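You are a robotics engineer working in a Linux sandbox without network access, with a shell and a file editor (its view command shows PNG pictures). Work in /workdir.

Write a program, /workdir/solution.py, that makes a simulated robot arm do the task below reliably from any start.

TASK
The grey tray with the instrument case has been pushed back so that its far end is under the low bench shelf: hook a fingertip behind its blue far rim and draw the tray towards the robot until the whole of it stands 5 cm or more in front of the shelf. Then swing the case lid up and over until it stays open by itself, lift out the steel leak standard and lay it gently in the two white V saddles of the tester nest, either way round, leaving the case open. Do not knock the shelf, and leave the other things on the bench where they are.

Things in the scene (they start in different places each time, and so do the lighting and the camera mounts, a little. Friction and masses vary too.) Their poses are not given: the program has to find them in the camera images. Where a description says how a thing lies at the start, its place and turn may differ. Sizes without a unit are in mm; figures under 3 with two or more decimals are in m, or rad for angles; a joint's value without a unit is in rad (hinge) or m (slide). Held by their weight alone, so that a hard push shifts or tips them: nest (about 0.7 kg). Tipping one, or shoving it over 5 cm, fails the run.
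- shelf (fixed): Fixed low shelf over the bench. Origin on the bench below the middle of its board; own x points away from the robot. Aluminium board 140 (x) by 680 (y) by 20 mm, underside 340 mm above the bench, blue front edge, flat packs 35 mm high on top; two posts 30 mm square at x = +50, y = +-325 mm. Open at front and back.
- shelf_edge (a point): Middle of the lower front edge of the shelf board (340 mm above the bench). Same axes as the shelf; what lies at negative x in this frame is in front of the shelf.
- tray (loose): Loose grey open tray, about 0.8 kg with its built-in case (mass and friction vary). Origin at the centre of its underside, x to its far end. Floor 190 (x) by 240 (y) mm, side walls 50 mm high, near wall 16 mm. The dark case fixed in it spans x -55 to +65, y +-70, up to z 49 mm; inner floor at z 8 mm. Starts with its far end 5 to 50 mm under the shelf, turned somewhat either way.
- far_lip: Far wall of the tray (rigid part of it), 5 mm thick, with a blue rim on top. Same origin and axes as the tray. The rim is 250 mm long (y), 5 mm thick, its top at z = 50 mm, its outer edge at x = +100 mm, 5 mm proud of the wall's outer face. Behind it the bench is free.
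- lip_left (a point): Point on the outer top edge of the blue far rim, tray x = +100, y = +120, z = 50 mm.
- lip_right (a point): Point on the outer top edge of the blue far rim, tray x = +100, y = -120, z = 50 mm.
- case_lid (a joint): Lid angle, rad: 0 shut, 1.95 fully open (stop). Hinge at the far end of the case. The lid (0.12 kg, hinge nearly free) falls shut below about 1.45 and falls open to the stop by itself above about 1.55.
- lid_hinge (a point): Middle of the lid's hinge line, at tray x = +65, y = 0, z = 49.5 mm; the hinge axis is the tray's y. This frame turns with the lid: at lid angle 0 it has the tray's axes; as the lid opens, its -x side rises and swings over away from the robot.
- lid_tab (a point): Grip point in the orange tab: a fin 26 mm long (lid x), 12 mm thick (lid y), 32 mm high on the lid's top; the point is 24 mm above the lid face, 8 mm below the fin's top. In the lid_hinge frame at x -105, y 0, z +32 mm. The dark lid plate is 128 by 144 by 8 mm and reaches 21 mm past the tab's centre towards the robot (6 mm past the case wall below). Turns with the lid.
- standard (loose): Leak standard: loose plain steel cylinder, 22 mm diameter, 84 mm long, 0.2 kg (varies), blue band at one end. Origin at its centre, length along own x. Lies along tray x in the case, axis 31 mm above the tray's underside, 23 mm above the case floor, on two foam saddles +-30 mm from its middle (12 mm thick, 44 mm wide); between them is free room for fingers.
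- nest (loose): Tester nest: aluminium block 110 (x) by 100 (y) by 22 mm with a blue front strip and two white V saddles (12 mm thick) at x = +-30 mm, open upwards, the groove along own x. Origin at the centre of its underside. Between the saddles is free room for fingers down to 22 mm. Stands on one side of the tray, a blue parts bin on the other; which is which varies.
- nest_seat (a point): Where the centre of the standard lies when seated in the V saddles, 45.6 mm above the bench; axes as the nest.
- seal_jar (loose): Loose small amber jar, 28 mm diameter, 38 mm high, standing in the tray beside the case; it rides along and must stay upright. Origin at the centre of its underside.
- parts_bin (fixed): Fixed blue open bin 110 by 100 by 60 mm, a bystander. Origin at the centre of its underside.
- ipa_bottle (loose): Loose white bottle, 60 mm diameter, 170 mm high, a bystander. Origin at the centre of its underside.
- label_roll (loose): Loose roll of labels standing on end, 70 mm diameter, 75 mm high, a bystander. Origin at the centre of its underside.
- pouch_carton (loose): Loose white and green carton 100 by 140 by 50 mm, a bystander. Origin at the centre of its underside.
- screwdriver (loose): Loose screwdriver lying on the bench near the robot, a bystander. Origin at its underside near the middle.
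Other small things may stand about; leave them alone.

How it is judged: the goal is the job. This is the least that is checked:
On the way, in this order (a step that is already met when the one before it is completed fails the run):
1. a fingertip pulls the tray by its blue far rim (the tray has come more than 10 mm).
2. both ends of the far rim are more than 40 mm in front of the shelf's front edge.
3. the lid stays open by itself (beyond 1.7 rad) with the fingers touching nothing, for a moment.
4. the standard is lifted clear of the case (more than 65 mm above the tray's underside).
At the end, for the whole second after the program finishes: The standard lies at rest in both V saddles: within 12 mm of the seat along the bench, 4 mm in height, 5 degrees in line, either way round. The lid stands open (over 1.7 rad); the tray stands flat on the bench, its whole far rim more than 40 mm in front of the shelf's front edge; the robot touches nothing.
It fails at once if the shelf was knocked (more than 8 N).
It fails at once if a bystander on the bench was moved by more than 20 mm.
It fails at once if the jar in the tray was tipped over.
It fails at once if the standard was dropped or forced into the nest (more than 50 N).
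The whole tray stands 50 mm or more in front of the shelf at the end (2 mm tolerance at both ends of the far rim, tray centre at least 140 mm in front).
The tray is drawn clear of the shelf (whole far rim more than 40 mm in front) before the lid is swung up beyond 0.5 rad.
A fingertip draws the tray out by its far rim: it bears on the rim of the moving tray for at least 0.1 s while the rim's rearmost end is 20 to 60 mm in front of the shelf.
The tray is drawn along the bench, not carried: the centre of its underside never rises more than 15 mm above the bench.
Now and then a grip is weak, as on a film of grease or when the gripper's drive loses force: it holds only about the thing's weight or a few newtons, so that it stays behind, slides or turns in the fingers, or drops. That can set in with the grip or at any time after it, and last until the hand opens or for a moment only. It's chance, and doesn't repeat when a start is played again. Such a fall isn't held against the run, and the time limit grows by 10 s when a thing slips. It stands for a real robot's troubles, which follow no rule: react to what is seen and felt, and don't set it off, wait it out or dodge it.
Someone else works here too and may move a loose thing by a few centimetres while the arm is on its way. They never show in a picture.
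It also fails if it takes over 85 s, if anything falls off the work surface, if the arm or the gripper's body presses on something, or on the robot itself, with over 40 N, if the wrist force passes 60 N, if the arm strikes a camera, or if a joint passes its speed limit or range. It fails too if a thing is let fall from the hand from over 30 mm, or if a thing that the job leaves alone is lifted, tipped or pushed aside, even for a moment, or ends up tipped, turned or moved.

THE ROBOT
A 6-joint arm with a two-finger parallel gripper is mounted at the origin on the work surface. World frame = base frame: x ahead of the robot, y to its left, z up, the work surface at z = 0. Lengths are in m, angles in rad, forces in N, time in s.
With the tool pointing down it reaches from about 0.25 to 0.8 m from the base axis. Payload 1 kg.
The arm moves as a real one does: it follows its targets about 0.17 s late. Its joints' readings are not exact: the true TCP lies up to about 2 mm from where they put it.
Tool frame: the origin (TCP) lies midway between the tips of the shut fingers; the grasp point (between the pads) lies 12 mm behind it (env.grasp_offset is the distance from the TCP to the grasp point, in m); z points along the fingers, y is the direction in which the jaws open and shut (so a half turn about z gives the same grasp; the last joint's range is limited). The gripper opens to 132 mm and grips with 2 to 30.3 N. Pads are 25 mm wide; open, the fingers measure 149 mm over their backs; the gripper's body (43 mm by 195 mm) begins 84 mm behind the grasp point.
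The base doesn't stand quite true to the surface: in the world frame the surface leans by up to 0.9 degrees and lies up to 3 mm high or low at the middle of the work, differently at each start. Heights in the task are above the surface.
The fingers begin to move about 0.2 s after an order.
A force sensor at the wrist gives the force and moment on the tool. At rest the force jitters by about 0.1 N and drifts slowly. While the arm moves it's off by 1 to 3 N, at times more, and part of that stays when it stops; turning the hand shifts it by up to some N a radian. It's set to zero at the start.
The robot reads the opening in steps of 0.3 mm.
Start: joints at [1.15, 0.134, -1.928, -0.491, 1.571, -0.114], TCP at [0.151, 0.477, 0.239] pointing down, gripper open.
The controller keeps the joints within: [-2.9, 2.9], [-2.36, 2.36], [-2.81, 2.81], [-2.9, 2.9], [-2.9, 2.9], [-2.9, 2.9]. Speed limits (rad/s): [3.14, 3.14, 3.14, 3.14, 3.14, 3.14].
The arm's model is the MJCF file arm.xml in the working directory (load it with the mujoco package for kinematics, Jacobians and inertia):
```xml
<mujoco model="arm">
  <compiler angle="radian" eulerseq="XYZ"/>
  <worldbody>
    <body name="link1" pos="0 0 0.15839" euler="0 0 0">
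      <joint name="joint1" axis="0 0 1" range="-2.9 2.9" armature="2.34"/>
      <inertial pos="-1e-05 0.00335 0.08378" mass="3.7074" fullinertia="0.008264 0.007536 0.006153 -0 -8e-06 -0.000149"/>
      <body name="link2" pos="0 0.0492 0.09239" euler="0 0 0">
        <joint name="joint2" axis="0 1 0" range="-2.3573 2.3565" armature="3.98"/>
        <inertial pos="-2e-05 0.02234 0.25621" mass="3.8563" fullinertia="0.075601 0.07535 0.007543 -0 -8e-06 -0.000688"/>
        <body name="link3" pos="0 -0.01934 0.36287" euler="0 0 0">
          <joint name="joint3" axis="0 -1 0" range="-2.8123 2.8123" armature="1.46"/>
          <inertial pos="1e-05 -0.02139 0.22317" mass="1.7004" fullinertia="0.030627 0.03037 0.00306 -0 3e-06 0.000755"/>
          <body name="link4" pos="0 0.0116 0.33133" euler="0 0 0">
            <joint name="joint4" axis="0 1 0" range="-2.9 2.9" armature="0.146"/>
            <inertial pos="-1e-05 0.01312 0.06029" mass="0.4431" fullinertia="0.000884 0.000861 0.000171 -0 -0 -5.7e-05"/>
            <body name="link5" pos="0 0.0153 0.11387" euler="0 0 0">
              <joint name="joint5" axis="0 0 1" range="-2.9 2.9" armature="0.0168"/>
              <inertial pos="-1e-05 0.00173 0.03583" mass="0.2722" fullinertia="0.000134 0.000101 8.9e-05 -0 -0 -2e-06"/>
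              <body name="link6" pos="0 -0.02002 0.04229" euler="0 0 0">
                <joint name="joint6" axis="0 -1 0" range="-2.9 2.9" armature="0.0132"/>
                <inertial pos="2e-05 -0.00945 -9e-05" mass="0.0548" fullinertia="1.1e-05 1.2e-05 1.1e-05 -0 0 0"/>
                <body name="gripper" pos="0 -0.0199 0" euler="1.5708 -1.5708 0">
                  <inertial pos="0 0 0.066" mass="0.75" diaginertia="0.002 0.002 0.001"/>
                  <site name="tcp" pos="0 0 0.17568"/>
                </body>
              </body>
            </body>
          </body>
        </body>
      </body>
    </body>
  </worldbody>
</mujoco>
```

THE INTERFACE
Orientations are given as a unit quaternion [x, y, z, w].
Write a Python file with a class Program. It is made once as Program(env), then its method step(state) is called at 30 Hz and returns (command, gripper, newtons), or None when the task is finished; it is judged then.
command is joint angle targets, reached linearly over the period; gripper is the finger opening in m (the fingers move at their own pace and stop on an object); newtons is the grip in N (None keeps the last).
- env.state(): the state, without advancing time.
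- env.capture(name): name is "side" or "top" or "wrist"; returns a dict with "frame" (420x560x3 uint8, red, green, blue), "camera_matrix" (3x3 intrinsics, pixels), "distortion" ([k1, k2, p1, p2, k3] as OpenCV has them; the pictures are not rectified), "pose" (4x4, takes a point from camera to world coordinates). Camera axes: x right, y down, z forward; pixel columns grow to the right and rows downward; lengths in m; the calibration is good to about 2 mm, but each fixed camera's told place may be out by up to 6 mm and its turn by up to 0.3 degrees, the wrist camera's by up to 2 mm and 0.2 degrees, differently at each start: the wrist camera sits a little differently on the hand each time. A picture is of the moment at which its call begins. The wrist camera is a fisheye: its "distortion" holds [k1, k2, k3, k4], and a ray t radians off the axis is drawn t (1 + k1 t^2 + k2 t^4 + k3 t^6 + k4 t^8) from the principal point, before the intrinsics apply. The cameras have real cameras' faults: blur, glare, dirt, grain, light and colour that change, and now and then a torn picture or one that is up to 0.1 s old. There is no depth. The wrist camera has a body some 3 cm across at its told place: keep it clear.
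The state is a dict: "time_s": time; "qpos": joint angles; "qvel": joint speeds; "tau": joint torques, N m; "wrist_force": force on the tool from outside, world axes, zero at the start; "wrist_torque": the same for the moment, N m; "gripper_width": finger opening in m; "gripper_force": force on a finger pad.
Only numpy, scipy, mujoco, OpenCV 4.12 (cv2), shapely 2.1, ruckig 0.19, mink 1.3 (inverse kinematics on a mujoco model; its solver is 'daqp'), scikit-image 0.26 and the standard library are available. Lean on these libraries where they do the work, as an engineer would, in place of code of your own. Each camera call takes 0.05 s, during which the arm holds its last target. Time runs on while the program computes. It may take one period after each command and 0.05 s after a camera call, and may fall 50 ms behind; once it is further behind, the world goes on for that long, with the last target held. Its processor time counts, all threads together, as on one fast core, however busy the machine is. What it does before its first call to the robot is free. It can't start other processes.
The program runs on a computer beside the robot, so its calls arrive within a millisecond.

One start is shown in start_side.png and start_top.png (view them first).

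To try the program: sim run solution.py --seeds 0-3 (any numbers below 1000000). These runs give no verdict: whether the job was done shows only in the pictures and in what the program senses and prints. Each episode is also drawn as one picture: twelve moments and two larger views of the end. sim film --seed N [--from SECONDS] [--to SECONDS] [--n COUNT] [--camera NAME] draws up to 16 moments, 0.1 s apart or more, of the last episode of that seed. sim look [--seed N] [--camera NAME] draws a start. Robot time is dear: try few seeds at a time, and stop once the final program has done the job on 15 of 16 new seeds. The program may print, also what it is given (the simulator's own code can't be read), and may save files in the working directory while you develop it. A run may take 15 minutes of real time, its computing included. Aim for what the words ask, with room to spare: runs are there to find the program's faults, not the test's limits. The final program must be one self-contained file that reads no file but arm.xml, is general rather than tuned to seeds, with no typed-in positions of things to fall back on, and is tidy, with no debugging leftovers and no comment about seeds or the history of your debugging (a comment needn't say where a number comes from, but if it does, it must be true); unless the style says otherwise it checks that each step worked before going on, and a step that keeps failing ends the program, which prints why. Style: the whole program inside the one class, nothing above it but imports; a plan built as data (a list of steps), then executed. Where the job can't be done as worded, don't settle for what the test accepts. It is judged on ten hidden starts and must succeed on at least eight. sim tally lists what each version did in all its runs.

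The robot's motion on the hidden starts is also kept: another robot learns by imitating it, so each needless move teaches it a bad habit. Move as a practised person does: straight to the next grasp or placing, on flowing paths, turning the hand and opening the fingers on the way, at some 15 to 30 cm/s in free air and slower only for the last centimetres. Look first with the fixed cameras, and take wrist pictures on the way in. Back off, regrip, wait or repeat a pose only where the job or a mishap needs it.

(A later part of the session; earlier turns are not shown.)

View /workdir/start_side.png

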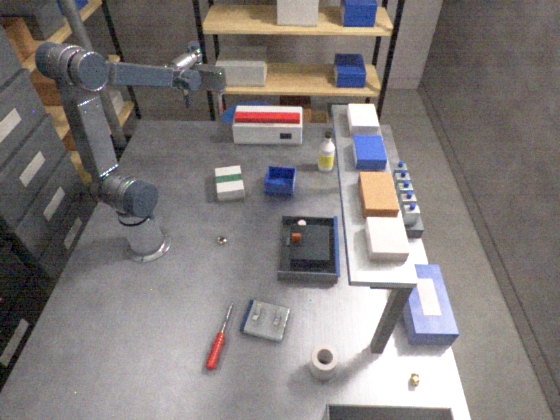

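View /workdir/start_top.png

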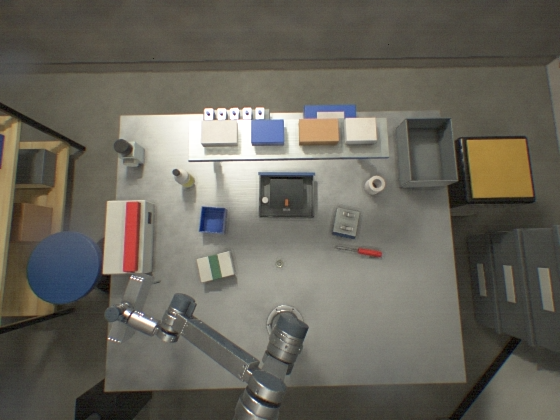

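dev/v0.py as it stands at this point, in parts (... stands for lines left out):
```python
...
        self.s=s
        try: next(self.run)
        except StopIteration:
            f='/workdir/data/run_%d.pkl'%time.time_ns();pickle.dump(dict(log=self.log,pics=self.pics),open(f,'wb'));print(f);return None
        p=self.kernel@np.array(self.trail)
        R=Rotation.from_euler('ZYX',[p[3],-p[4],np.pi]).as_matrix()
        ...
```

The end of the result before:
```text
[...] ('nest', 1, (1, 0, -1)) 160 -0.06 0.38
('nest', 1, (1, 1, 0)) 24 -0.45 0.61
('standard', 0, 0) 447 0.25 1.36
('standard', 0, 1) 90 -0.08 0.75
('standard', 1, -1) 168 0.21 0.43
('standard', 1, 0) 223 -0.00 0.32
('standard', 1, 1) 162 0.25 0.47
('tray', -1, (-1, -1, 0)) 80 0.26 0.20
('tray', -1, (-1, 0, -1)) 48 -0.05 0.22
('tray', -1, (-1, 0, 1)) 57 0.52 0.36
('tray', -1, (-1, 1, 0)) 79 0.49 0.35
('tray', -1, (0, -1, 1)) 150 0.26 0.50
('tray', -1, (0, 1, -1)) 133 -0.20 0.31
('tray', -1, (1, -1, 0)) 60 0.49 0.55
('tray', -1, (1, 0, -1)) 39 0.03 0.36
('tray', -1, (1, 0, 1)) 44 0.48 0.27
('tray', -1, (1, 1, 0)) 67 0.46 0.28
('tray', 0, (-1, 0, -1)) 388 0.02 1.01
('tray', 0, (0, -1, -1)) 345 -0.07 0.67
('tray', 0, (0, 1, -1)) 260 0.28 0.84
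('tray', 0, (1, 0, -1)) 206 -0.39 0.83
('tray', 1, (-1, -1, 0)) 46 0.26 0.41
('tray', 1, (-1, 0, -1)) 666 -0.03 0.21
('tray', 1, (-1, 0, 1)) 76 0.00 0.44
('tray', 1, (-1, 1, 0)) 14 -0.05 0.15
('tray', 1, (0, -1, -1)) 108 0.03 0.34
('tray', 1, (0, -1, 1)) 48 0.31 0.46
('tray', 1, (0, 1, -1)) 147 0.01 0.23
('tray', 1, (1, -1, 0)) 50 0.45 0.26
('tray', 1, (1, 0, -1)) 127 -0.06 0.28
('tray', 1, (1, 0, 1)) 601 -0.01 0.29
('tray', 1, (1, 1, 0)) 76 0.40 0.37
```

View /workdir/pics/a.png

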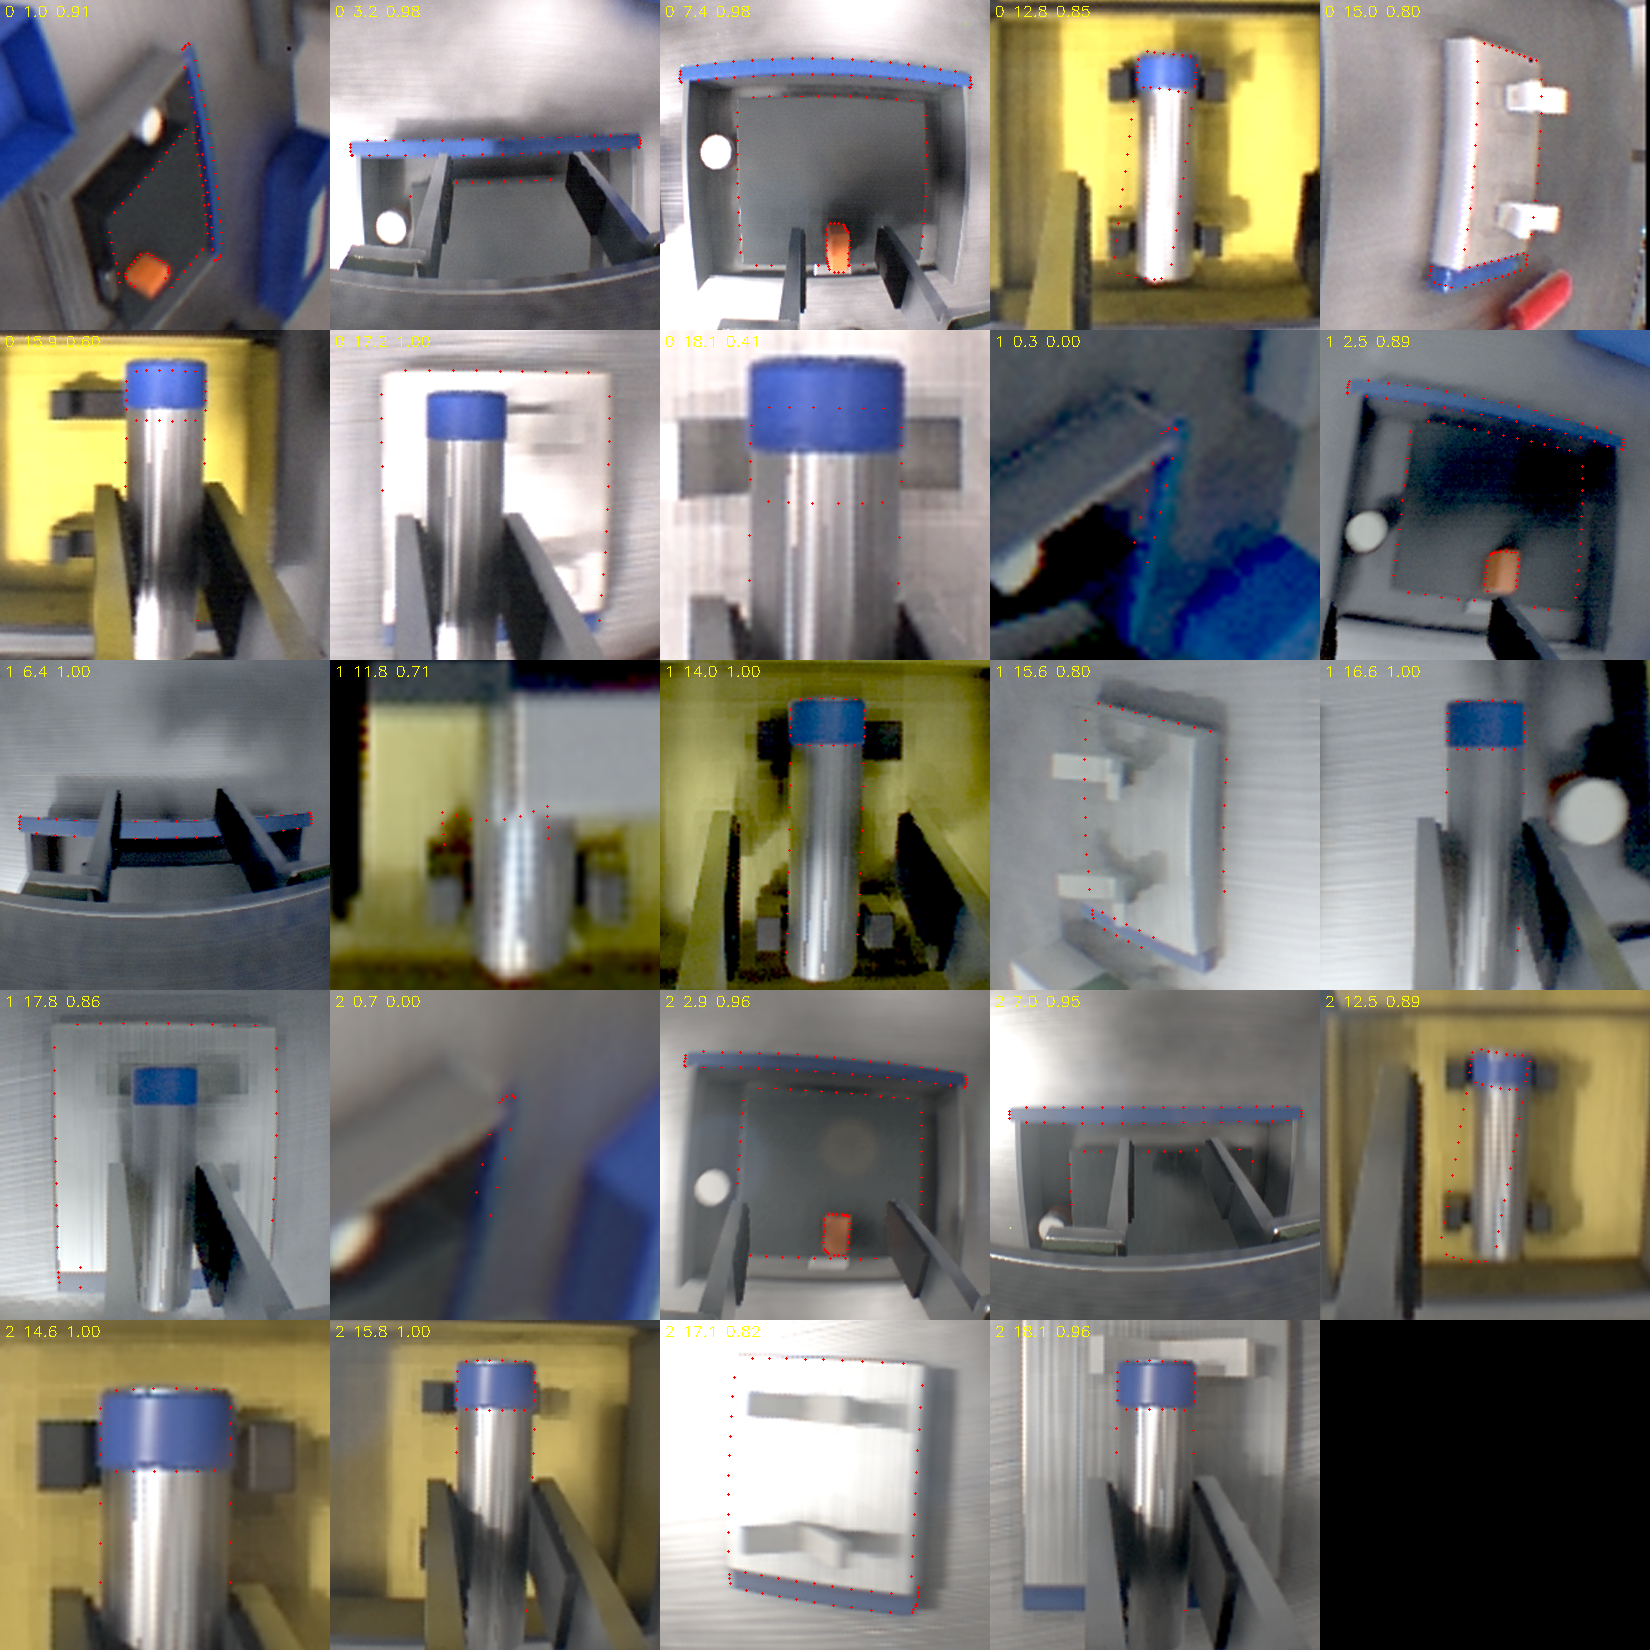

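```bash
cd /workdir; cp solution.py dev/sol_a.py; python - <<'E'
s=open('solution.py').read()
geo=s[s.index("    # ------------------------------------------------------------------ geometry"):s.index("    def hand_boxes")]
head='''from collections import deque
from itertools import product
from types import SimpleNamespace

import cv2
import mink
import mujoco
import numpy as np
import shapely
from scipy.spatial.transform import Rotation


class Program:
    """Draws the tray out, opens the case and lays the leak standard in the nest.

    A pose is [x, y, z, yaw, pitch]; positive pitch raises the own x axis. The hand's pose is
    that of its grasp point, and its pitch leans the fingertips away from the robot.
    Actions, checks and recoveries are generators that yield once per control period.
    """

    class Mishap(Exception):
        """A step did not go as planned."""

    # Times (s), speeds (m/s) and attempts per step.
    PERIOD, TICK, SMOOTHING = 1 / 30, 1 / 120, 0.3
    EXPOSURE, PICTURE_GAP = 0.05, 0.2
    FAST, BRISK, STEADY, SLOW, CREEP = 0.26, 0.19, 0.13, 0.07, 0.022
    TRIES = 4

    # The hand: leans (rad), openings (m) and forces (N).
    HOOK_LEAN, LID_LEAN, CARRY_LEAN = 0.45, 0.16, 0.26
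    HOOK_OPENING, GRASP_OPENING, NARROW_OPENING = 0.07, 0.046, 0.032
    TAB_GRIP, STANDARD_GRIP = 6.0, 28.0
    BUMP_FORCE, JAM_FORCE, SEAT_FORCE = 9.0, 22.0, 3.0

    # Places and sizes, in the frames of the things they belong to.
    RIM_ENDS = ((0.1, 0.125, 0.05), (0.1, -0.125, 0.05))
    HOOK = np.array([0.113, 0.0, 0.051])    # grasp point when the fingertips bear on the rim
    HOOK_GAP, HOOK_LIFT = 0.018, 0.038
    HINGE = (0.065, 0.0, 0.0495)
    TAB, TAB_WIDTH = (-0.105, 0.0, 0.034), 0.012
    LID_RELEASE, LID_STOP = 1.68, 1.95
    OVER_CASE = (0.005, 0.0, 0.13)
    CASE_MIDDLE = (0.005, 0.0, 0.031)
    SEAT = (0.0, 0.0, 0.0456)
    RADIUS, HALF_LENGTH, BAND = 0.011, 0.042, (0.027, 0.041)
    CARRY_HEIGHT = 0.095
    # The rim's distance in front of the shelf: leaves the wrist camera room over the open lid.
    RIM_GOAL, RIM_ENOUGH = 0.1, 0.085

    # Outlines from above as (x0, y0, x1, y1).
    OUTLINES = {
        "tray": (-0.095, -0.12, 0.1, 0.12),
        "nest": (-0.065, -0.05, 0.055, 0.05),
        "bin": (-0.058, -0.058, 0.058, 0.058),
        "carton": (-0.05, -0.07, 0.05, 0.07),
        "screwdriver": (-0.015, -0.16, 0.015, 0.16),
    }
    CASE_OUTLINE = (-0.055, -0.07, 0.065, 0.07)
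    # Colour patterns from above: channel, height, greatest turn, window, (patch, value) pairs.
    PATTERNS = {
        "shelf": ("blue", 0.35, 0.08, (-0.018, -0.37, 0.018, 0.37), [((-0.004, -0.34, 0.004, 0.34), 1)]),
        "tray": ("blue", 0.05, 0.35, (-0.08, -0.15, 0.125, 0.15),
                 [((0.087, -0.125, 0.1, 0.125), 1), ((-0.049, -0.008, -0.021, 0.008), -1.5)]),
        "nest": ("blue", 0.018, 0.6, (-0.085, -0.075, 0.055, 0.075), [((-0.065, -0.05, -0.055, 0.05), 1)]),
        "bin": ("blue", 0.04, 0.7, (-0.08, -0.08, 0.08, 0.08), [((-0.056, -0.055, 0.056, 0.055), 1)]),
        "carton": ("green", 0.05, 0.9, (-0.07, -0.07, 0.07, 0.07), [((-0.05, -0.02, 0.05, 0.02), 1)]),
        "screwdriver": ("green", 0.015, 1.0, (-0.03, -0.07, 0.03, 0.07), [((-0.012, -0.05, 0.012, 0.05), -1)]),
        "band": ("only_blue", 0.025, 0.0, (-0.026, -0.026, 0.026, 0.026), [((-0.01, -0.01, 0.01, 0.01), 1)]),
    }
    # Boxes whose edges are tracked: two corners and a tint (1 blue, -1 orange, 0 grey).
    BOXES = {
        "tray": [((0.088, -0.125, 0.045), (0.1, 0.125, 0.05), 1),
                 ((-0.053, -0.006, 0.0575), (-0.027, 0.006, 0.0895), -1),
                 ((-0.061, -0.072, 0.0495), (0.067, 0.072, 0.0575), 0)],
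        "nest": [((-0.065, -0.05, 0.0), (-0.055, 0.05, 0.022), 1),
                 ((-0.055, -0.05, 0.0), (0.055, 0.05, 0.022), 0)],
    }
    # Per tracked thing: reach and turns of the search, and how freely the fit moves each coordinate.
    # The standard is "cased" on its foam saddles, "held" in the fingers and "loose" anywhere else.
    TRACKING = {
        "tray": (0.048, np.linspace(-0.18, 0.18, 7), (0.02, 0.02, 0.002, 0.1, 1e-5)),
        "nest": (0.048, np.linspace(-0.24, 0.24, 7), (0.02, 0.02, 0.001, 0.1, 1e-5)),
        "cased": (0.048, (-0.16, -0.08, 0, 0.08, 0.16, np.pi), (0.02, 0.02, 0.0005, 0.1, 1e-5)),
        "held": (0.012, (0,), (0.01, 0.002, 0.002, 1e-5, 0.02)),
        "loose": (0.016, (-0.1, 0, 0.1), (0.02, 0.02, 0.002, 0.1, 0.03)),
    }

    def __init__(self, env):
        cv2.setNumThreads(1)
        self.env = env
        model = mujoco.MjModel.from_xml_path("arm.xml")
        self.commanded = mink.Configuration(model)
        self.measured = mink.Configuration(model)
        self.tcp_task = mink.FrameTask("tcp", "site", position_cost=1.0, orientation_cost=0.3)
        self.limits = [mink.ConfigurationLimit(model)]
        self.window = np.hanning(round(self.SMOOTHING / self.TICK) + 2)[1:-1]
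        self.trail = deque(maxlen=len(self.window))
        self.forces = deque(maxlen=24)
        self.state = self.hand = self.view = None
        self.clock = self.picture_time = self.opening = 0.0
        self.grip = self.TAB_GRIP
        self.things = {}
        self.sightings = {}
        self.picture_due = self.in_doubt = False
        self.band_side = 1
        self.execution = self.execute(self.make_plan())

    def step(self, state):
        self.sense(state)
        if self.picture_due:
            self.track()
        gap = self.PICTURE_GAP / 2 if self.in_doubt else self.PICTURE_GAP
        self.picture_due = bool(self.sightings) and state["time_s"] - self.picture_time >= gap
        try:
            next(self.execution)
        except StopIteration:
            return None
        return self.joints_for(np.average(self.trail, 0, self.window)), self.opening, self.grip

    # ------------------------------------------------------------------ the plan

    def make_plan(self):
        """Steps as (name, action, check, recovery); a recovery names the step to go on with."""
        return [
            ("survey the bench", self.survey, self.check_survey, self.recover_survey),
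            ("hook the rim", self.hook_rim, self.check_hooked, self.recover_tray),
            ("draw the tray", self.draw_tray, self.check_tray_clear, self.recover_tray),
            ("grip the tab", self.grip_tab, self.check_tab_gripped, self.recover_lid),
            ("swing the lid", self.swing_lid, self.check_lid_open, self.recover_lid),
            ("grip the standard", self.grip_standard, self.check_standard_gripped, self.recover_standard),
            ("carry the standard", self.carry_standard, self.check_on_saddles, self.recover_standard),
            ("let the standard go", self.leave_standard, self.check_seated, self.recover_standard),
        ]

    def execute(self, plan):
        self.commanded.update(self.state["qpos"])
        self.opening = self.state["gripper_width"]
        self.halt()
        names = [name for name, *_ in plan]
        failures = dict.fromkeys(names, 0)
        index, recovering = 0, False
        while index < len(plan):
            name, action, check, recovery = plan[index]
            try:
                if recovering:
                    index, recovering = names.index((yield from recovery())), False
                else:
                    yield from action()
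                    yield from check()
                    index += 1
            except self.Mishap as mishap:
                failures[name] += 1
                if failures[name] == self.TRIES:
                    print(f"Giving up: cannot {name}: {mishap}.")
                    return
                print(f"Could not {name}: {mishap}. Trying again.")
                recovering = True
        print("Done: the standard lies in the nest.")

    def require(self, condition, complaint):
        if not condition:
            raise self.Mishap(complaint)

    # ------------------------------------------------------------------ actions

    def survey(self):
        """Finds things with the top camera, and with the side camera whatever that one misses."""
        def beside_tray(points):
            return ((self.to_local(self.things["shelf"], points)[:, 0] < -0.02)
                    & (np.abs(self.to_local(self.things["tray"], points)[:, 1]) > 0.16))

        def at_shelf(points):
            return np.abs(self.to_local(self.things["shelf"], points)[:, 0] + 0.07) < 0.08

        ahead, around = (0.42, -0.2, 0.78, 0.2), (0.16, -0.5, 0.66, 0.5)
        searches = [("shelf", ahead, None), ("tray", ahead, at_shelf)]
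        searches += [(name, around, beside_tray) for name in self.OUTLINES if name != "tray"]
        for camera in ("top", "side"):
            missing = [search for search in searches if search[0] not in self.things]
            view = self.still_view(camera) if missing else None
            for name, region, allowed in missing:
                pose, score = self.find_pattern(view, name, region, allowed)
                if score > 0.55:
                    self.things[name] = pose
                elif region is ahead:
                    break
        yield
        self.clock = self.state["time_s"]

    def hook_rim(self):
        """Reaches in over the case, wrist leaning back from the shelf, and dips behind the rim."""
        self.opening = self.HOOK_OPENING
        self.watch("tray")
        behind = self.HOOK + [self.HOOK_GAP, 0, 0]
        if self.to_local(self.things["tray"], self.hand[:3])[0] < -0.02:
            yield from self.move(self.at("tray", (-0.02, 0, 0.14), self.HOOK_LEAN), self.FAST)
        yield from self.move(self.at("tray", behind + [0, 0, self.HOOK_LIFT], self.HOOK_LEAN), self.BRISK)
        yield from self.descend(self.at("tray", behind, self.HOOK_LEAN), self.HOOK_LIFT, self.SLOW)

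    def draw_tray(self):
        self.watch()
        goal = self.tray_goal()
        yield from self.move(self.at("tray", self.HOOK - [0.004, 0, 0], self.HOOK_LEAN), self.SLOW, self.jam)
        self.things["tray"] = goal
        yield from self.move(self.at("tray", self.HOOK, self.HOOK_LEAN), self.STEADY, self.jam)
        yield from self.settle(0.008)
        yield from self.move(self.at("tray", self.HOOK + [0.004, 0, 0.015], self.HOOK_LEAN), self.STEADY, self.jam)
        self.watch("tray")
        yield from self.move(self.at("tray", self.HOOK + [0, 0, self.HOOK_LIFT], self.HOOK_LEAN), self.STEADY, self.jam)
        yield from self.move(self.at("tray", (0.06, 0, 0.103), 0.8 * self.HOOK_LEAN), self.BRISK, self.jam)

    def grip_tab(self):
        self.opening = self.GRASP_OPENING
        yield from self.move(lambda: self.raised(self.tab_grasp(0), 0.034), self.BRISK)
        yield from self.descend(lambda: self.tab_grasp(0), 0.034, self.SLOW)
        yield from self.settle(0.008)
        self.require(self.rim_clearance() > self.RIM_ENOUGH, "the tray is back near the shelf")
        self.watch()
        self.opening, self.grip = 0.0, self.TAB_GRIP

    def swing_lid(self):
        """Leads the tab round the hinge; it pivots between the lightly closed pads."""
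        for angle in np.linspace(0, self.LID_RELEASE, 25):
            yield from self.move(self.tab_grasp(angle), self.STEADY, lambda: self.slip(self.TAB_WIDTH) or self.jam())
        yield from self.settle(0.01)
        yield from self.leave_lid()

    def grip_standard(self):
        name = "loose" if "loose" in self.things else "cased"
        self.things.setdefault(name, self.pose_in(self.things["tray"], self.CASE_MIDDLE))
        self.watch(name)
        yield from self.move(lambda: self.raised(self.standard_grasp(name), 0.045), self.STEADY)
        yield from self.await_sight(name)
        yield from self.descend(lambda: self.standard_grasp(name), 0.045, self.SLOW)
        yield from self.settle(0.008)
        self.things["held"] = self.relative(self.trail[-1], self.things.pop(name))
        self.watch()
        self.opening, self.grip = 0.0, self.STANDARD_GRIP

    def carry_standard(self):
        """Lifts the standard, takes it over the nest and lowers it until the saddles are felt."""
        def trouble():
            return self.slip(2 * self.RADIUS) or self.jam()

        lifted = self.raised(self.trail[-1], max(0.0, self.things["tray"][2] + self.CARRY_HEIGHT - self.trail[-1][2]))
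        yield from self.move(lifted, self.STEADY, trouble)
        self.watch("nest", "held")
        yield from self.move(lambda: self.seat_grasp(0.042), self.BRISK, trouble)
        yield from self.await_sight("nest")
        yield from self.descend(lambda: self.seat_grasp(0.012), 0.03, self.SLOW, trouble)
        yield from self.descend(lambda: self.seat_grasp(-0.012), 0.054, self.CREEP, trouble, self.touched_down)

    def leave_standard(self):
        self.watch()
        yield from self.let_go()
        yield from self.move(self.raised(self.trail[-1], 0.055), self.STEADY, self.jam)
        yield from self.settle(0.004)

    def leave_lid(self):
        """Lets go of the tab, rises past the lid's edge and comes to hover over the case."""
        yield from self.let_go()
        x, _, z = self.to_local(self.things["tray"], self.trail[-1][:3])
        over_hinge = x > self.HINGE[0] - 0.02
        self.watch()
        if over_hinge:
            yield from self.move(self.at("tray", (x - 0.004, 0, 0.205), self.CARRY_LEAN), self.STEADY, self.jam)
            yield from self.move(self.at("tray", (0.04, 0, 0.198), self.CARRY_LEAN), self.BRISK)
        elif z < 0.11:
            yield from self.move(self.raised(self.trail[-1], 0.11 - z), self.STEADY, self.jam)
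        self.watch("open lid")
        yield from self.move(self.at("tray", self.OVER_CASE, self.CARRY_LEAN), self.BRISK, self.jam)

    def let_go(self):
        width = self.state["gripper_width"]
        self.opening = self.GRASP_OPENING
        yield from self.wait(1.0, lambda: self.state["gripper_width"] > min(width + 0.002, self.opening - 0.002))

    # ------------------------------------------------------------------ checks

    def check_survey(self):
        for name in ("shelf", "tray", "nest"):
            self.require(name in self.things, f"the fixed cameras do not show the {name}")
        yield from ()

    def check_hooked(self):
        yield from self.await_sight("tray")
        yield from self.settle(0.014)
        x, y, z = self.to_local(self.things["tray"], self.hand[:3]) - self.HOOK
        self.require(x > 0 and abs(y) < 0.025 and z < 0.016, "the fingertips are not behind the rim")

    def check_tray_clear(self):
        yield from self.await_sight("tray")
        self.require(self.rim_clearance() > self.RIM_ENOUGH, "the tray is still too near the shelf")

    def check_tab_gripped(self):
        yield from self.check_grip(self.TAB_WIDTH)

    def check_standard_gripped(self):
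        yield from self.check_grip(2 * self.RADIUS)

    def check_grip(self, width):
        yield from self.wait(1.0, lambda: self.state["gripper_width"] < width + 0.002)
        yield from self.wait(0.1)
        self.require(self.holds(width), f"the fingers closed to {1000 * self.state['gripper_width']:.0f} mm")

    def check_lid_open(self):
        yield from self.wait(0.6, lambda: self.sightings["open lid"])
        self.require(self.sightings["open lid"], "the lid did not stay open")

    def check_on_saddles(self):
        yield from self.wait(0.3, self.touched_down)
        self.halt()
        error = self.hand - self.seat_grasp(0)
        self.require(self.holds(2 * self.RADIUS), "the grip slipped")
        self.require(error[2] < 0.008 and np.hypot(*error[:2]) < 0.008, "the standard is not down in the saddles")

    def check_seated(self):
        seat = self.pose_in(self.things["nest"], self.SEAT)
        self.things["loose"] = seat
        self.watch("loose")

        def seated():
            return any(np.all(np.abs(self.to_local(seat, pose[:3])) < 0.009) for pose in self.sightings["loose"])

        yield from self.wait(1.2, seated)
        self.require(seated(), "the standard is not seen in the saddles")

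    def await_sight(self, name):
        yield from self.wait(1.2, lambda: self.sightings[name])
        self.require(self.sightings[name], f"the wrist camera does not show the {name if name in self.BOXES else 'standard'}")

    # ------------------------------------------------------------------ recoveries

    def recover_survey(self):
        self.things.clear()
        yield from self.wait(0.2)
        return "survey the bench"

    def recover_tray(self):
        """Lifts the fingertips over the rim, draws back to see the whole tray and finds it anew."""
        self.watch()
        yield from self.move(self.raised(self.hand, max(0.0, 0.092 - self.hand[2])), self.STEADY, self.no_guard)
        lookout = np.r_[max(self.hand[0] - 0.13, self.things["shelf"][0] - 0.22), self.hand[1], 0.14, self.hand[3:]]
        yield from self.move(lookout, self.BRISK, self.jam)
        yield from self.settle(0.002)
        pose, score = self.find_pattern(self.still_view("wrist"), "tray", self.square(lookout, 0.14))
        self.require(score > 0.45, "the tray is lost from sight")
        self.things["tray"] = self.raised(pose, self.things["tray"][2])
        self.watch("tray")
        yield from self.await_sight("tray")
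        return "grip the tab" if self.rim_clearance() > self.RIM_ENOUGH else "hook the rim"

    def recover_lid(self):
        yield from self.leave_lid()
        self.watch("open lid", "tray")
        yield from self.wait(1.2, lambda: any(self.sightings.values()))
        if self.sightings["open lid"]:
            return "grip the standard"
        if not self.sightings["tray"]:
            return (yield from self.recover_tray())
        return "grip the tab" if self.rim_clearance() > self.RIM_ENOUGH else "hook the rim"

    def recover_standard(self):
        """Goes on with a standard that is still held; otherwise finds where it has come to rest."""
        if self.holds(2 * self.RADIUS):
            return "carry the standard"
        self.watch()
        self.things.pop("cased", None)
        yield from self.let_go()
        yield from self.move(self.raised(self.hand, max(0.0, 0.115 - self.hand[2])), self.STEADY, self.no_guard)
        yield from self.settle(0.002)
        band = self.find_band(("wrist", "top", "side"), 0.4)
        if np.hypot(*(band - self.hand)[:2]) > 0.06:
            lookout = np.r_[band[0] - 0.03, band[1], 0.115, self.things["tray"][3], self.CARRY_LEAN]
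            self.require(self.has_room(lookout), "the standard lies where the hand has no room")
            yield from self.move(lookout, self.BRISK)
            yield from self.settle(0.002)
        for _ in range(12):
            earlier, band = band, self.find_band(("wrist",), 0.16)
            yield from self.wait(0.1)
            if np.hypot(*(band - earlier)[:2]) < 0.004:
                break
        self.things["loose"] = self.standard_at(band)
        return "grip the standard"

    # ------------------------------------------------------------------ where the hand goes

    def at(self, name, point, lean):
        """A goal for the hand that follows the latest estimate of a thing."""
        return lambda: self.pose_in(self.things[name], point, lean)

    def rim_clearance(self):
        ends = self.to_world(self.things["tray"], self.RIM_ENDS)
        return -self.to_local(self.things["shelf"], ends)[:, 0].max()

    def tray_goal(self):
        """Square to the shelf and towards the robot, swerving only as far as the neighbours ask."""
        tray, shelf = self.things["tray"], self.things["shelf"]
        others = shapely.union_all([self.footprint(self.things[name], outline)
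                                    for name, outline in self.OUTLINES.items()
                                    if name != "tray" and name in self.things])
        along = self.to_local(shelf, tray[:3])[1]
        direct = self.pose_in(shelf, (-self.RIM_GOAL - self.RIM_ENDS[0][0], along, tray[2]))
        direct[1] *= direct[0] / tray[0]

        def merit(goal):
            swept = shapely.union_all([self.footprint(pose, self.OUTLINES["tray"]) for pose in (tray, goal)]).convex_hull
            room = min(swept.distance(others), 0.03) - swept.intersection(others).area ** 0.5
            return room - 0.15 * abs(goal[1] - direct[1])

        goals = [direct + [0, swerve, 0, 0, 0] for swerve in np.linspace(-0.04, 0.04, 9)]
        return max(goals, key=merit)

    def lid_frame(self, angle):
        return self.pose_in(self.things["tray"], self.HINGE, -angle)

    def tab_grasp(self, angle):
        return self.pose_in(self.lid_frame(angle), self.TAB, self.LID_LEAN)

    def standard_grasp(self, name):
        """Across the standard's middle; for a loose one, shifted and narrowed to miss any wall."""
        grasp = np.r_[self.things[name][:4], self.CARRY_LEAN]
        if name == "cased":
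            return grasp
        tray = self.things["tray"]
        grasp[2] = max(grasp[2], self.floor_under(grasp) + 0.018)
        hollow = [self.footprint(tray, outline) for outline in (self.CASE_OUTLINE, self.OUTLINES["tray"])]
        solid = [self.footprint(self.things[other], self.OUTLINES[other])
                 for other in ("nest", "bin", "carton") if other in self.things]
        walls = shapely.union_all([shape - shape.buffer(-0.004) for shape in hollow]
                                  + [shape for shape in solid if not shapely.contains_xy(shape, *grasp[:2])])
        walls = shapely.transform(walls, lambda xy: self.to_local(np.r_[grasp[:4], 0], np.c_[xy, 0 * xy[:, 0]])[:, :2])
        opening, shift = np.array(list(product((self.GRASP_OPENING, self.NARROW_OPENING),
                                               np.linspace(-0.014, 0.014, 29)))).T
        fingers = shapely.box(-0.0125, shift - opening / 2 - 0.0085, 0.0125, shift + opening / 2 + 0.0085)
        room = np.minimum(shapely.distance(fingers, walls), 0.002) - shapely.area(shapely.intersection(fingers, walls)) / 0.025
        best = np.argmax(3 * room + opening / 2 - 1.1 * np.abs(shift))
        self.opening = opening[best]
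        return self.pose_in(grasp, (0, shift[best], 0), self.CARRY_LEAN)

    def seat_grasp(self, height):
        """The hand's pose that holds the standard level at a height over its seat."""
        seat, held = self.pose_in(self.things["nest"], self.SEAT), self.things["held"]
        seat[4] = np.clip(-held[4], 0.0, 0.55)
        return self.raised(self.pose_in(seat, -held[:3], seat[4]), height)

    def floor_under(self, pose):
        floors = [("tray", self.CASE_OUTLINE, 0.008), ("tray", self.OUTLINES["tray"], 0.004),
                  ("nest", self.OUTLINES["nest"], 0.022)]
        for name, outline, height in floors:
            if shapely.contains_xy(self.footprint(self.things[name], outline), *pose[:2]):
                return self.things[name][2] + height
        return self.things["tray"][2]

    def has_room(self, pose):
        """Whether the hand can work at a place: in reach, and clear of the shelf and the open lid."""
        x, y, _ = self.to_local(self.things["tray"], pose[:3])
        return (0.27 < np.hypot(*pose[:2]) < 0.75 and (x < 0.06 or abs(y) > 0.18)
                and self.to_local(self.things["shelf"], pose[:3])[0] < -0.05)

    # ------------------------------------------------------------------ motion and touch

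    def sense(self, state):
        self.state = state
        self.forces.append(np.array(state["wrist_force"]))
        self.measured.update(state["qpos"])
        tool = self.measured.get_transform_frame_to_world("tcp", "site").as_matrix()
        yaw, pitch, _ = Rotation.from_matrix(tool[:3, :3]).as_euler("ZYX")
        self.hand = np.r_[tool[:3, 3] - self.env.grasp_offset * tool[:3, 2], yaw, -pitch]

    def joints_for(self, pose):
        tool = self.axes(pose) * [1, -1, -1]
        tcp = pose[:3] + self.env.grasp_offset * tool[:, 2]
        self.tcp_task.set_target(mink.SE3.from_rotation_and_translation(mink.SO3.from_matrix(tool), tcp))
        for _ in range(3):
            change = mink.solve_ik(self.commanded, [self.tcp_task], 1.0, "daqp", 1e-6, limits=self.limits)
            self.commanded.integrate_inplace(change, 1.0)
        return self.commanded.q.copy()

    def ticks(self):
        """Counts off this period's ticks, running ahead by half of a coming picture's standstill."""
        horizon = self.env.state()["time_s"] + self.PERIOD + self.picture_due * self.EXPOSURE / 2
        self.clock = max(self.clock, horizon - self.PERIOD - self.EXPOSURE)
        while self.clock < horizon - self.TICK / 2:
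            self.clock += self.TICK
            yield

    def move(self, goal, speed, guard=None, until=None):
        """Leads the hand straight to a goal. The arm is sent a running mean of the lead point's
        trail, so that consecutive moves blend. A guard's complaint stops the arm as a mishap."""
        while True:
            target = goal() if callable(goal) else goal
            for _ in self.ticks():
                gap = target - self.trail[-1]
                strides = max(np.linalg.norm(gap[:3]), 0.18 * np.abs(gap[3:]).max()) / (speed * self.TICK)
                self.trail.append(self.trail[-1] + gap / max(strides, 1))
                if strides <= 1:
                    return
            yield
            if complaint := (guard or self.bump)():
                self.halt()
                self.forces.clear()
                raise self.Mishap(complaint)
            if until and until():
                return

    def descend(self, goal, safe_height, speed, guard=None, until=lambda: False):
        """Comes down on a tracked goal, staying or going back up while the goal lies to one side."""
        def aside():
            return np.hypot(*(goal() - self.trail[-1])[:2]) > 0.006

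        for _ in range(2 * self.TRIES):
            yield from self.wait(0.5, lambda: not self.in_doubt)
            if aside():
                yield from self.move(lambda: self.raised(goal(), safe_height), self.STEADY, guard)
            yield from self.move(goal, speed, guard, lambda: until() or aside() or self.in_doubt)
            if until() or np.allclose(goal(), self.trail[-1], atol=0.001):
                return
        raise self.Mishap("the pictures keep disagreeing")

    def wait(self, seconds, until=lambda: False):
        end = self.env.state()["time_s"] + seconds
        while not until() and self.state["time_s"] < end:
            for _ in self.ticks():
                self.trail.append(self.trail[-1])
            yield

    def settle(self, tolerance):
        yield from self.wait(0.8, lambda: np.linalg.norm((self.hand - self.trail[-1])[:3]) < tolerance or self.jam())
        if self.jam():
            self.halt()

    def halt(self):
        self.trail.extend([self.hand] * self.trail.maxlen)

    def force_step(self):
        """The wrist force against its recent level, which leaves out the sensor's drift."""
        forces = np.array(self.forces)
        return forces[-2:].mean(0) - np.median(forces[:-6], 0) if len(forces) > 12 else np.zeros(3)

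    def touched_down(self):
        return self.force_step()[2] > self.SEAT_FORCE

    def holds(self, width):
        return abs(self.state["gripper_width"] - width) < 0.004

    def slip(self, width):
        return self.state["gripper_width"] < width - 0.005 and "the grip slipped"

    def bump(self):
        return np.linalg.norm(self.force_step()) > self.BUMP_FORCE and "the hand met something"

    def jam(self):
        return np.linalg.norm(self.force_step()) > self.JAM_FORCE and "something is jammed"

    @staticmethod
    def no_guard():
        return None

    # ------------------------------------------------------------------ keeping track of things

    def watch(self, *names):
        """Chooses what the wrist camera looks for from now on."""
        self.sightings = {name: deque(maxlen=3) for name in names}
        self.in_doubt = False

    def track(self):
        """Takes a wrist picture. An estimate is the median of three sightings, which outvotes a
        torn or stale picture; a sighting far from the estimate raises doubt until the next one."""
        shot = self.env.capture("wrist")
        view = self.develop(shot, shot["frame"])
        self.picture_time, self.in_doubt = self.state["time_s"], False
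        for name, sightings in self.sightings.items():
            view.blockers = self.hand_boxes(with_standard=name == "nest")
            pose = self.sight(view, name)
            if pose is not None:
                sightings.append(pose)
                self.things[name] = np.median(sightings, 0) if len(sightings) == 3 else pose
                self.in_doubt |= np.hypot(*(pose - self.things[name])[:2]) > 0.01

    def sight(self, view, name):
        """A thing's pose in one picture, or None. The held standard's is relative to the hand."""
        if name == "open lid":
            lid = self.lid_frame(self.LID_STOP)
            lining = self.to_world(lid, list(product((-0.09, -0.06, -0.03), (-0.03, 0, 0.03), (0,))))
            return lid if np.median(self.sample(view.blue, self.project(view, lining[None]))) < -0.2 else None
        pose = self.things[name]
        if name == "held":
            pose = self.pose_in(self.hand, pose[:3], self.hand[4] + pose[4])
        if np.hypot(*(pose - self.hand)[:2]) > 0.24:
            return None
        reach, turns, spread = self.TRACKING[name]
        pose, _ = self.snap(view, name, pose, reach, turns)
        pose, matched = self.refine(view, name, pose, spread)
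        if matched < 0.7:
            return None
        if name == "held":
            return self.relative(self.hand, pose)
        return self.facing(pose, self.things[name][3])

    def facing(self, pose, yaw):
        """The same body with its x axis within a quarter turn of a yaw; notes a swap of ends."""
        half_turns = round((pose[3] - yaw) / np.pi)
        sign = -1 if half_turns % 2 else 1
        self.band_side *= sign
        return np.r_[pose[:3], pose[3] - half_turns * np.pi, sign * pose[4]]

    def hand_boxes(self, with_standard=False):
        """The parts of the hand, as boxes that block the wrist camera's sight."""
        half = self.state["gripper_width"] / 2
        boxes = [((-0.2, -0.1, 0.081), (0.023, 0.1, 0.16))]
        for side in (-1, 1):
            boxes.append(((-0.0135, side * (half - 0.001), -0.013), (0.0135, side * (half + 0.0095), 0.09)))
            boxes.append(((-0.016, side * half, 0.068), (0.016, side * (half + 0.04), 0.09)))
        if with_standard:
            boxes.append(((-0.046, -0.013, -0.02), (0.046, 0.013, 0.02)))
        return [(self.hand, *box) for box in boxes]

    def find_band(self, cameras, reach):
        """Where the standard's band is: a small blue spot that is no part of another blue thing."""
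        blue = [(self.things[name], np.subtract(boxes[0][0], 0.01), np.add(boxes[0][1], 0.01))
                for name, boxes in self.BOXES.items()]
        blue.append((self.things["shelf"], (-0.02, -0.36, 0.32), (0.16, 0.36, 0.4)))
        if "bin" in self.things:
            blue.append((self.things["bin"], (-0.07, -0.07, -0.01), (0.07, 0.07, 0.07)))

        def allowed(points):
            return (self.unblocked(self.view.pose[:3, 3], points, blue + self.hand_boxes(), depth=2.0)
                    & (self.to_local(self.things["shelf"], points)[:, 0] < 0)
                    & (np.hypot(points[:, 0], points[:, 1]) > 0.22))

        for camera in cameras:
            self.view = self.still_view(camera)
            band, score = self.find_pattern(self.view, "band", self.square(self.hand, reach), allowed)
            if score > 0.55:
                return self.raised(band, self.PATTERNS["band"][1])
        raise self.Mishap("the standard is nowhere to be seen")

    def standard_at(self, band):
        """Fits the standard in the latest still, trying every direction and a few heights."""
        eye, fits = self.view.pose[:3, 3], []
        lowest = self.floor_under(band) + self.RADIUS
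        for height, yaw in product((lowest, lowest + 0.012, lowest + 0.03), np.linspace(-np.pi, np.pi, 36, False)):
            spot = eye + (band[:3] - eye) * (height - eye[2]) / (band[2] - eye[2])
            guess = self.pose_in(np.r_[spot, yaw, 0], (-self.band_side * np.mean(self.BAND), 0, 0))
            fits.append(self.snap(self.view, "loose", guess, 0.004, (0,)))
        fits.sort(key=lambda fit: -fit[1])
        fits = [self.refine(self.view, "loose", pose, (0.02, 0.02, 0.004, 0.2, 0.05)) for pose, _ in fits[:8]]
        pose, matched = max(fits, key=lambda fit: fit[1] + self.snap(self.view, "loose", fit[0], 0, (0,))[1])
        self.require(matched > 0.65, "the standard's lie cannot be made out")
        return self.facing(pose, np.arctan2(pose[1], pose[0]) / 2)

'''
pat='''    def still_view(self, camera):
        """The median of three pictures, taken while the arm stands still."""
        shots = [self.env.capture(camera) for _ in range(3)]
        a, b, c = (shot["frame"] for shot in shots)
        return self.develop(shots[1], np.clip(c, np.minimum(a, b), np.maximum(a, b)))

    # ------------------------------------------------------------------ pattern search

    def find_pattern(self, view, name, region, allowed=None):
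        """The best pose of a colour pattern in a region of the bench, and its correlation."""
        turns = np.unique(self.PATTERNS[name][2] * np.linspace(-1, 1, 9))
        pose, score = max((self.match(view, name, region, yaw, 0.004, allowed) for yaw in turns),
                          key=lambda found: found[1])
        return max((self.match(view, name, self.square(pose, 0.008), yaw, 0.002, allowed)
                    for yaw in pose[3] + turns / 6), key=lambda found: found[1])

    def match(self, view, name, region, yaw, cell, allowed):
        """Correlates a pattern at one yaw with the picture as seen straight from above."""
        channel, height, _, window, patches = self.PATTERNS[name]
        cells = [np.arange(window[i], window[i + 2] + cell / 2, cell) for i in (0, 1)]
        template = 0
        for patch, value in patches:
            cover = [np.clip(np.minimum(cells[i] - patch[i], patch[i + 2] - cells[i]) / cell + 0.5, 0, 1) for i in (0, 1)]
            template = template + value * np.outer(*cover)
        template = cv2.GaussianBlur(template.astype(np.float32), (0, 0), 0.003 / cell)
        template = (template - template.mean()) / template.std() / template.size

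        low, high = np.reshape(region, (2, 2))
        frame, half = np.r_[(low + high) / 2, 0, yaw, 0], (high - low) / 2
        half = np.abs(self.axes(frame)[:2, :2]) @ half
        grid = [np.arange(window[i] - half[i], window[i + 2] + half[i] + cell, cell) for i in (0, 1)]
        points = np.stack(np.broadcast_arrays(grid[0][:, None], grid[1], height), -1)
        image = self.sample(getattr(view, channel), self.project(view, self.to_world(frame, points)))
        covariance = cv2.matchTemplate(image, template, cv2.TM_CCORR)
        valid = np.s_[:covariance.shape[0], :covariance.shape[1]]
        mean, square = (cv2.blur(power, template.shape[::-1], anchor=(0, 0))[valid] for power in (image, image ** 2))
        scores = (covariance / np.sqrt(np.abs(square - mean ** 2) + self.COLOUR_NOISE ** 2)).ravel()

        likely = np.flatnonzero(scores >= min(0.3, scores.max()))
        origins = self.to_world(frame, points[valid].reshape(-1, 3)[likely] - [*window[:2], 0])
        scores = scores[likely] * (allowed(origins) if allowed else 1)
        return np.r_[origins[scores.argmax(), :2], 0, yaw, 0], scores.max()

'''
head=head.replace("    # Boxes whose edges","    COLOUR_NOISE = 0.015\n    # Boxes whose edges")
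def rep(a,b):
    global geo
    assert a in geo,a
    geo=geo.replace(a,b)
rep("    # ------------------------------------------------------------------ edge tracking",pat+"    # ------------------------------------------------------------------ edge fitting")
rep("    # ------------------------------------------------------------------ pictures",'''    def relative(self, hand, pose):
        """A gripped thing's pose in the hand's frame; the jaws leave it no yaw of its own."""
        return np.r_[self.to_local(hand, pose[:3]), 0, pose[4] - hand[4]]

    @staticmethod
    def raised(pose, height):
        return pose + [0, 0, height, 0, 0]

    @staticmethod
    def square(pose, reach):
        return np.r_[pose[:2] - reach, pose[:2] + reach]

    def footprint(self, pose, outline):
        x0, y0, x1, y1 = outline
        return shapely.Polygon(self.to_world(pose, [(x0, y0, 0), (x1, y0, 0), (x1, y1, 0), (x0, y1, 0)])[:, :2])

    # ------------------------------------------------------------------ pictures''')
rep("    def develop(self, shot, frame, blockers=()):","    @staticmethod\n    def develop(shot, frame):")
rep("blockers=list(blockers)","blockers=[]")
rep("        return SimpleNamespace(\n            pose","        blueness = np.log((blue + 12) / (red + 12))\n        return SimpleNamespace(\n            pose")
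rep("blue=np.log((blue + 12) / (red + 12)),","blue=blueness, only_blue=np.maximum(blueness - 0.1, 0) / 2,")
rep("if on_silhouette if tint else on_top:","if on_silhouette or (on_top and not tint):")
rep("def cylinder_edges(self, eye):","def cylinder_edges(self, name, eye):")
rep("        facing = np.arctan2(eye[2], eye[1])\n","        steel = int(name == \"cased\")    # steel is bluer than the case's yellow lining\n        facing = np.arctan2(eye[2], eye[1])\n")
rep("[(x, 0) for x","[(x, steel) for x");rep("(-self.HALF_LENGTH, 1, 0)","(-self.HALF_LENGTH, 1, steel)")
rep("        return np.array(rows)\n","        rows = np.array(rows)\n        rows[:, [0, 6]] *= self.band_side\n        return rows\n")
rep("def unblocked(self, eye, points, blockers):","def unblocked(self, eye, points, blockers, depth=0.99):")
rep('''"""Which points are in plain sight past the given (pose, low corner, high corner) boxes."""''','''"""Which lines of sight miss all (pose, corner, corner) boxes; a point lies at depth 1."""''')
rep("(enter > 0.99)","(enter > depth)")
rep("        rows = self.box_edges(name, local_eye) if name in self.BOXES else self.cylinder_edges(local_eye)","        rows = (self.box_edges if name in self.BOXES else self.cylinder_edges)(name, local_eye)")
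rep(" rows=rows,","");rep("        self.dbg=(edges,found - jacobian @ change,strength)\n","")
rep("edges.share < 0.25","edges.share < 0.2")
rep("            if scores.max() > best_score:","            scores -= 3 * np.minimum(np.hypot(*shifts.T) + 0.05 * abs(turn), 0.015)    # staying put is likelier\n            if scores.max() > best_score:")
open('solution.py','w').write(head+geo.rstrip()+"\n")
E
cat > dev/wrap.txt <<'E'


import pickle, time
Base=Program
class Rec:
    def __init__(s,env,p): s.e=env;s.p=p;s.grasp_offset=env.grasp_offset
    def state(s): return s.e.state()
    def capture(s,n):
        st=s.e.state();c=s.e.capture(n);p=s.p
        p.pics.append(dict(c,name=n,st=st,ph=p.ph,things=dict(p.things),watch=list(p.sightings),hand=p.hand,seen={},side=p.band_side));return c
class Program(Base):
    def __init__(s,env):
        s.log=[];s.pics=[];s.ph='';super().__init__(Rec(env,s))
    def make_plan(s):
        def w(f):
            def g():
                s.ph=f.__name__;s.t0=s.state['time_s'];return (yield from f())
            return g
        return [(n,w(a),w(b),w(c)) for n,a,b,c in super().make_plan()]
    def sight(s,v,n):
        r=super().sight(v,n);s.pics[-1]['seen'][n]=r;return r
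    def fault(s,r): return r
    def step(s,st):
        t=time.process_time()
        try: r=super().step(st)
        except Exception:
            import traceback;print(traceback.format_exc());r=None
        s.log.append(dict(st,ref=s.trail[-1],hand=s.hand,ph=s.ph,cpu=time.process_time()-t,fs=s.force_step(),doubt=s.in_doubt))
        if r is None:
            f='/workdir/data/run_%d.pkl'%time.time_ns();pickle.dump(dict(log=s.log,pics=s.pics,things=s.things),open(f,'wb'));print(f);return None
        return s.fault(r)
E
cat > dev/go.sh <<'E'
#!/bin/bash
cd /workdir; cat solution.py dev/wrap.txt $2 > dev/rec.py; dev/run.sh dev/rec.py $1
E
chmod +x dev/go.sh; mkdir data/v0; mv data/s?.pkl data/v0
cat > dev/t4.py <<'E'
from t3 import *
np.set_printoptions(precision=3)
class E:
    grasp_offset=.012
    def __init__(s,d):s.d=d;s.i=0
    def capture(s,n):s.i+=1;return s.d[n][s.i%3]
for i in range(12):
    d=still(i);P=Program(E(d));P.state=d['st'];f=P.find_pattern;o=[]
    def g(v,n,*a):
        r=f(v,n,*a);o.append('%s %.2f %s'%(n[:4],r[1],r[0][[0,1,3]]));return r
    P.find_pattern=g;t=time.process_time();list(P.survey());print(i,'%.2fs'%(time.process_time()-t),*o,P.tray_goal()[:2])
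E
cd dev; OMP_NUM_THREADS=1 python t4.py
```

```text
0 0.28s shel 0.91 [ 0.626  0.016 -0.003] tray 0.85 [0.558 0.06  0.044] nest 0.87 [ 0.453 -0.273 -0.075] bin 0.88 [0.43  0.264 0.029] cart 0.62 [0.282 0.346 0.037] scre 0.98 [ 0.351 -0.389  0.083] [0.426 0.046]
1 0.28s shel 0.93 [0.662 0.026 0.003] tray 0.90 [ 0.582  0.02  -0.029] nest 0.88 [ 0.445  0.289 -0.15 ] bin 0.97 [ 0.461 -0.288  0.408] cart 0.94 [ 0.294  0.35  -0.263] scre 0.98 [ 0.378 -0.353  0.333] [0.462 0.015]
2 0.30s shel 0.83 [ 0.634 -0.07  -0.007] tray 0.89 [ 0.562 -0.047 -0.102] nest 0.83 [-0.05   0.178 -0.6  ] bin 0.96 [ 0.52  -0.318  0.262] cart 0.94 [ 0.284  0.285 -0.188] scre 0.98 [ 0.343 -0.405 -0.083] [ 0.434 -0.035]
3 0.26s shel 0.75 [ 0.614 -0.014 -0.003] tray 0.89 [ 0.535 -0.014 -0.087] nest 0.91 [ 0.442 -0.305 -0.15 ] bin 0.72 [ 0.483  0.311 -0.146] cart 0.92 [ 0.325  0.315 -0.375] scre 0.98 [ 0.325 -0.363  0.333] [ 0.414 -0.011]
4 0.25s shel 0.90 [ 0.66  -0.018 -0.007] tray 0.90 [ 0.588 -0.031 -0.087] nest 0.89 [0.518 0.323 0.075] bin 0.94 [ 0.477 -0.307 -0.146] cart 0.93 [0.26  0.322 0.15 ] scre 0.97 [ 0.297 -0.39  -0.208] [ 0.46  -0.023]
5 0.25s shel 0.93 [ 0.616  0.076 -0.007] tray 0.91 [ 0.536  0.072 -0.117] nest 0.92 [ 0.496 -0.334 -0.325] bin 0.91 [ 0.46   0.364 -0.146] cart 0.85 [0.304 0.264 0.225] scre 0.98 [ 0.338 -0.41   0.042] [0.416 0.036]
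6 0.25s shel 0.88 [0.638 0.016 0.003] tray 0.88 [ 0.57   0.032 -0.029] nest 0.88 [ 0.482 -0.384 -0.05 ] bin 0.94 [0.41  0.33  0.146] cart 0.94 [0.248 0.329 0.6  ] scre 0.98 [ 0.318 -0.402 -0.292] [0.438 0.024]
7 0.24s shel 0.78 [ 0.654  0.048 -0.003] tray 0.88 [0.575 0.089 0.073] nest 0.89 [ 0.508 -0.353  0.325] bin 0.93 [ 0.462  0.32  -0.204] cart 0.93 [0.265 0.339 0.113] scre 0.98 [ 0.284 -0.343 -0.208] [0.454 0.07 ]
8 0.25s shel 0.90 [ 0.66   0.02  -0.003] tray 0.84 [ 0.59   0.01  -0.029] nest 0.87 [0.485 0.312 0.1  ] bin 0.94 [ 0.426 -0.307 -0.233] cart 0.93 [ 0.328  0.301 -0.225] scre 0.97 [ 0.332 -0.4    0.375] [0.46  0.008]
9 0.27s shel 0.90 [0.652 0.008 0.   ] tray 0.91 [0.58  0.049 0.102] nest 0.85 [0.466 0.345 0.175] bin 0.97 [ 0.404 -0.35   0.233] cart 0.82 [0.298 0.316 0.037] scre 0.97 [ 0.292 -0.368  0.042] [0.452 0.038]
10 0.31s shel 0.93 [ 0.666 -0.014 -0.003] tray 0.89 [ 0.591 -0.054  0.073] nest 0.87 [ 0.412 -0.279  0.275] bin 0.95 [0.492 0.38  0.35 ] cart 0.93 [ 0.294  0.32  -0.15 ] scre 0.98 [ 0.309 -0.366  0.417] [ 0.466 -0.043]
11 0.32s shel 0.85 [0.608 0.06  0.003] tray 0.85 [ 0.529  0.105 -0.087] nest 0.86 [ 0.488 -0.374  0.025] bin 0.97 [0.425 0.349 0.117] cart 0.87 [0.259 0.31  0.413] scre 0.95 [ 0.258 -0.347 -0.667] [0.408 0.081]
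```

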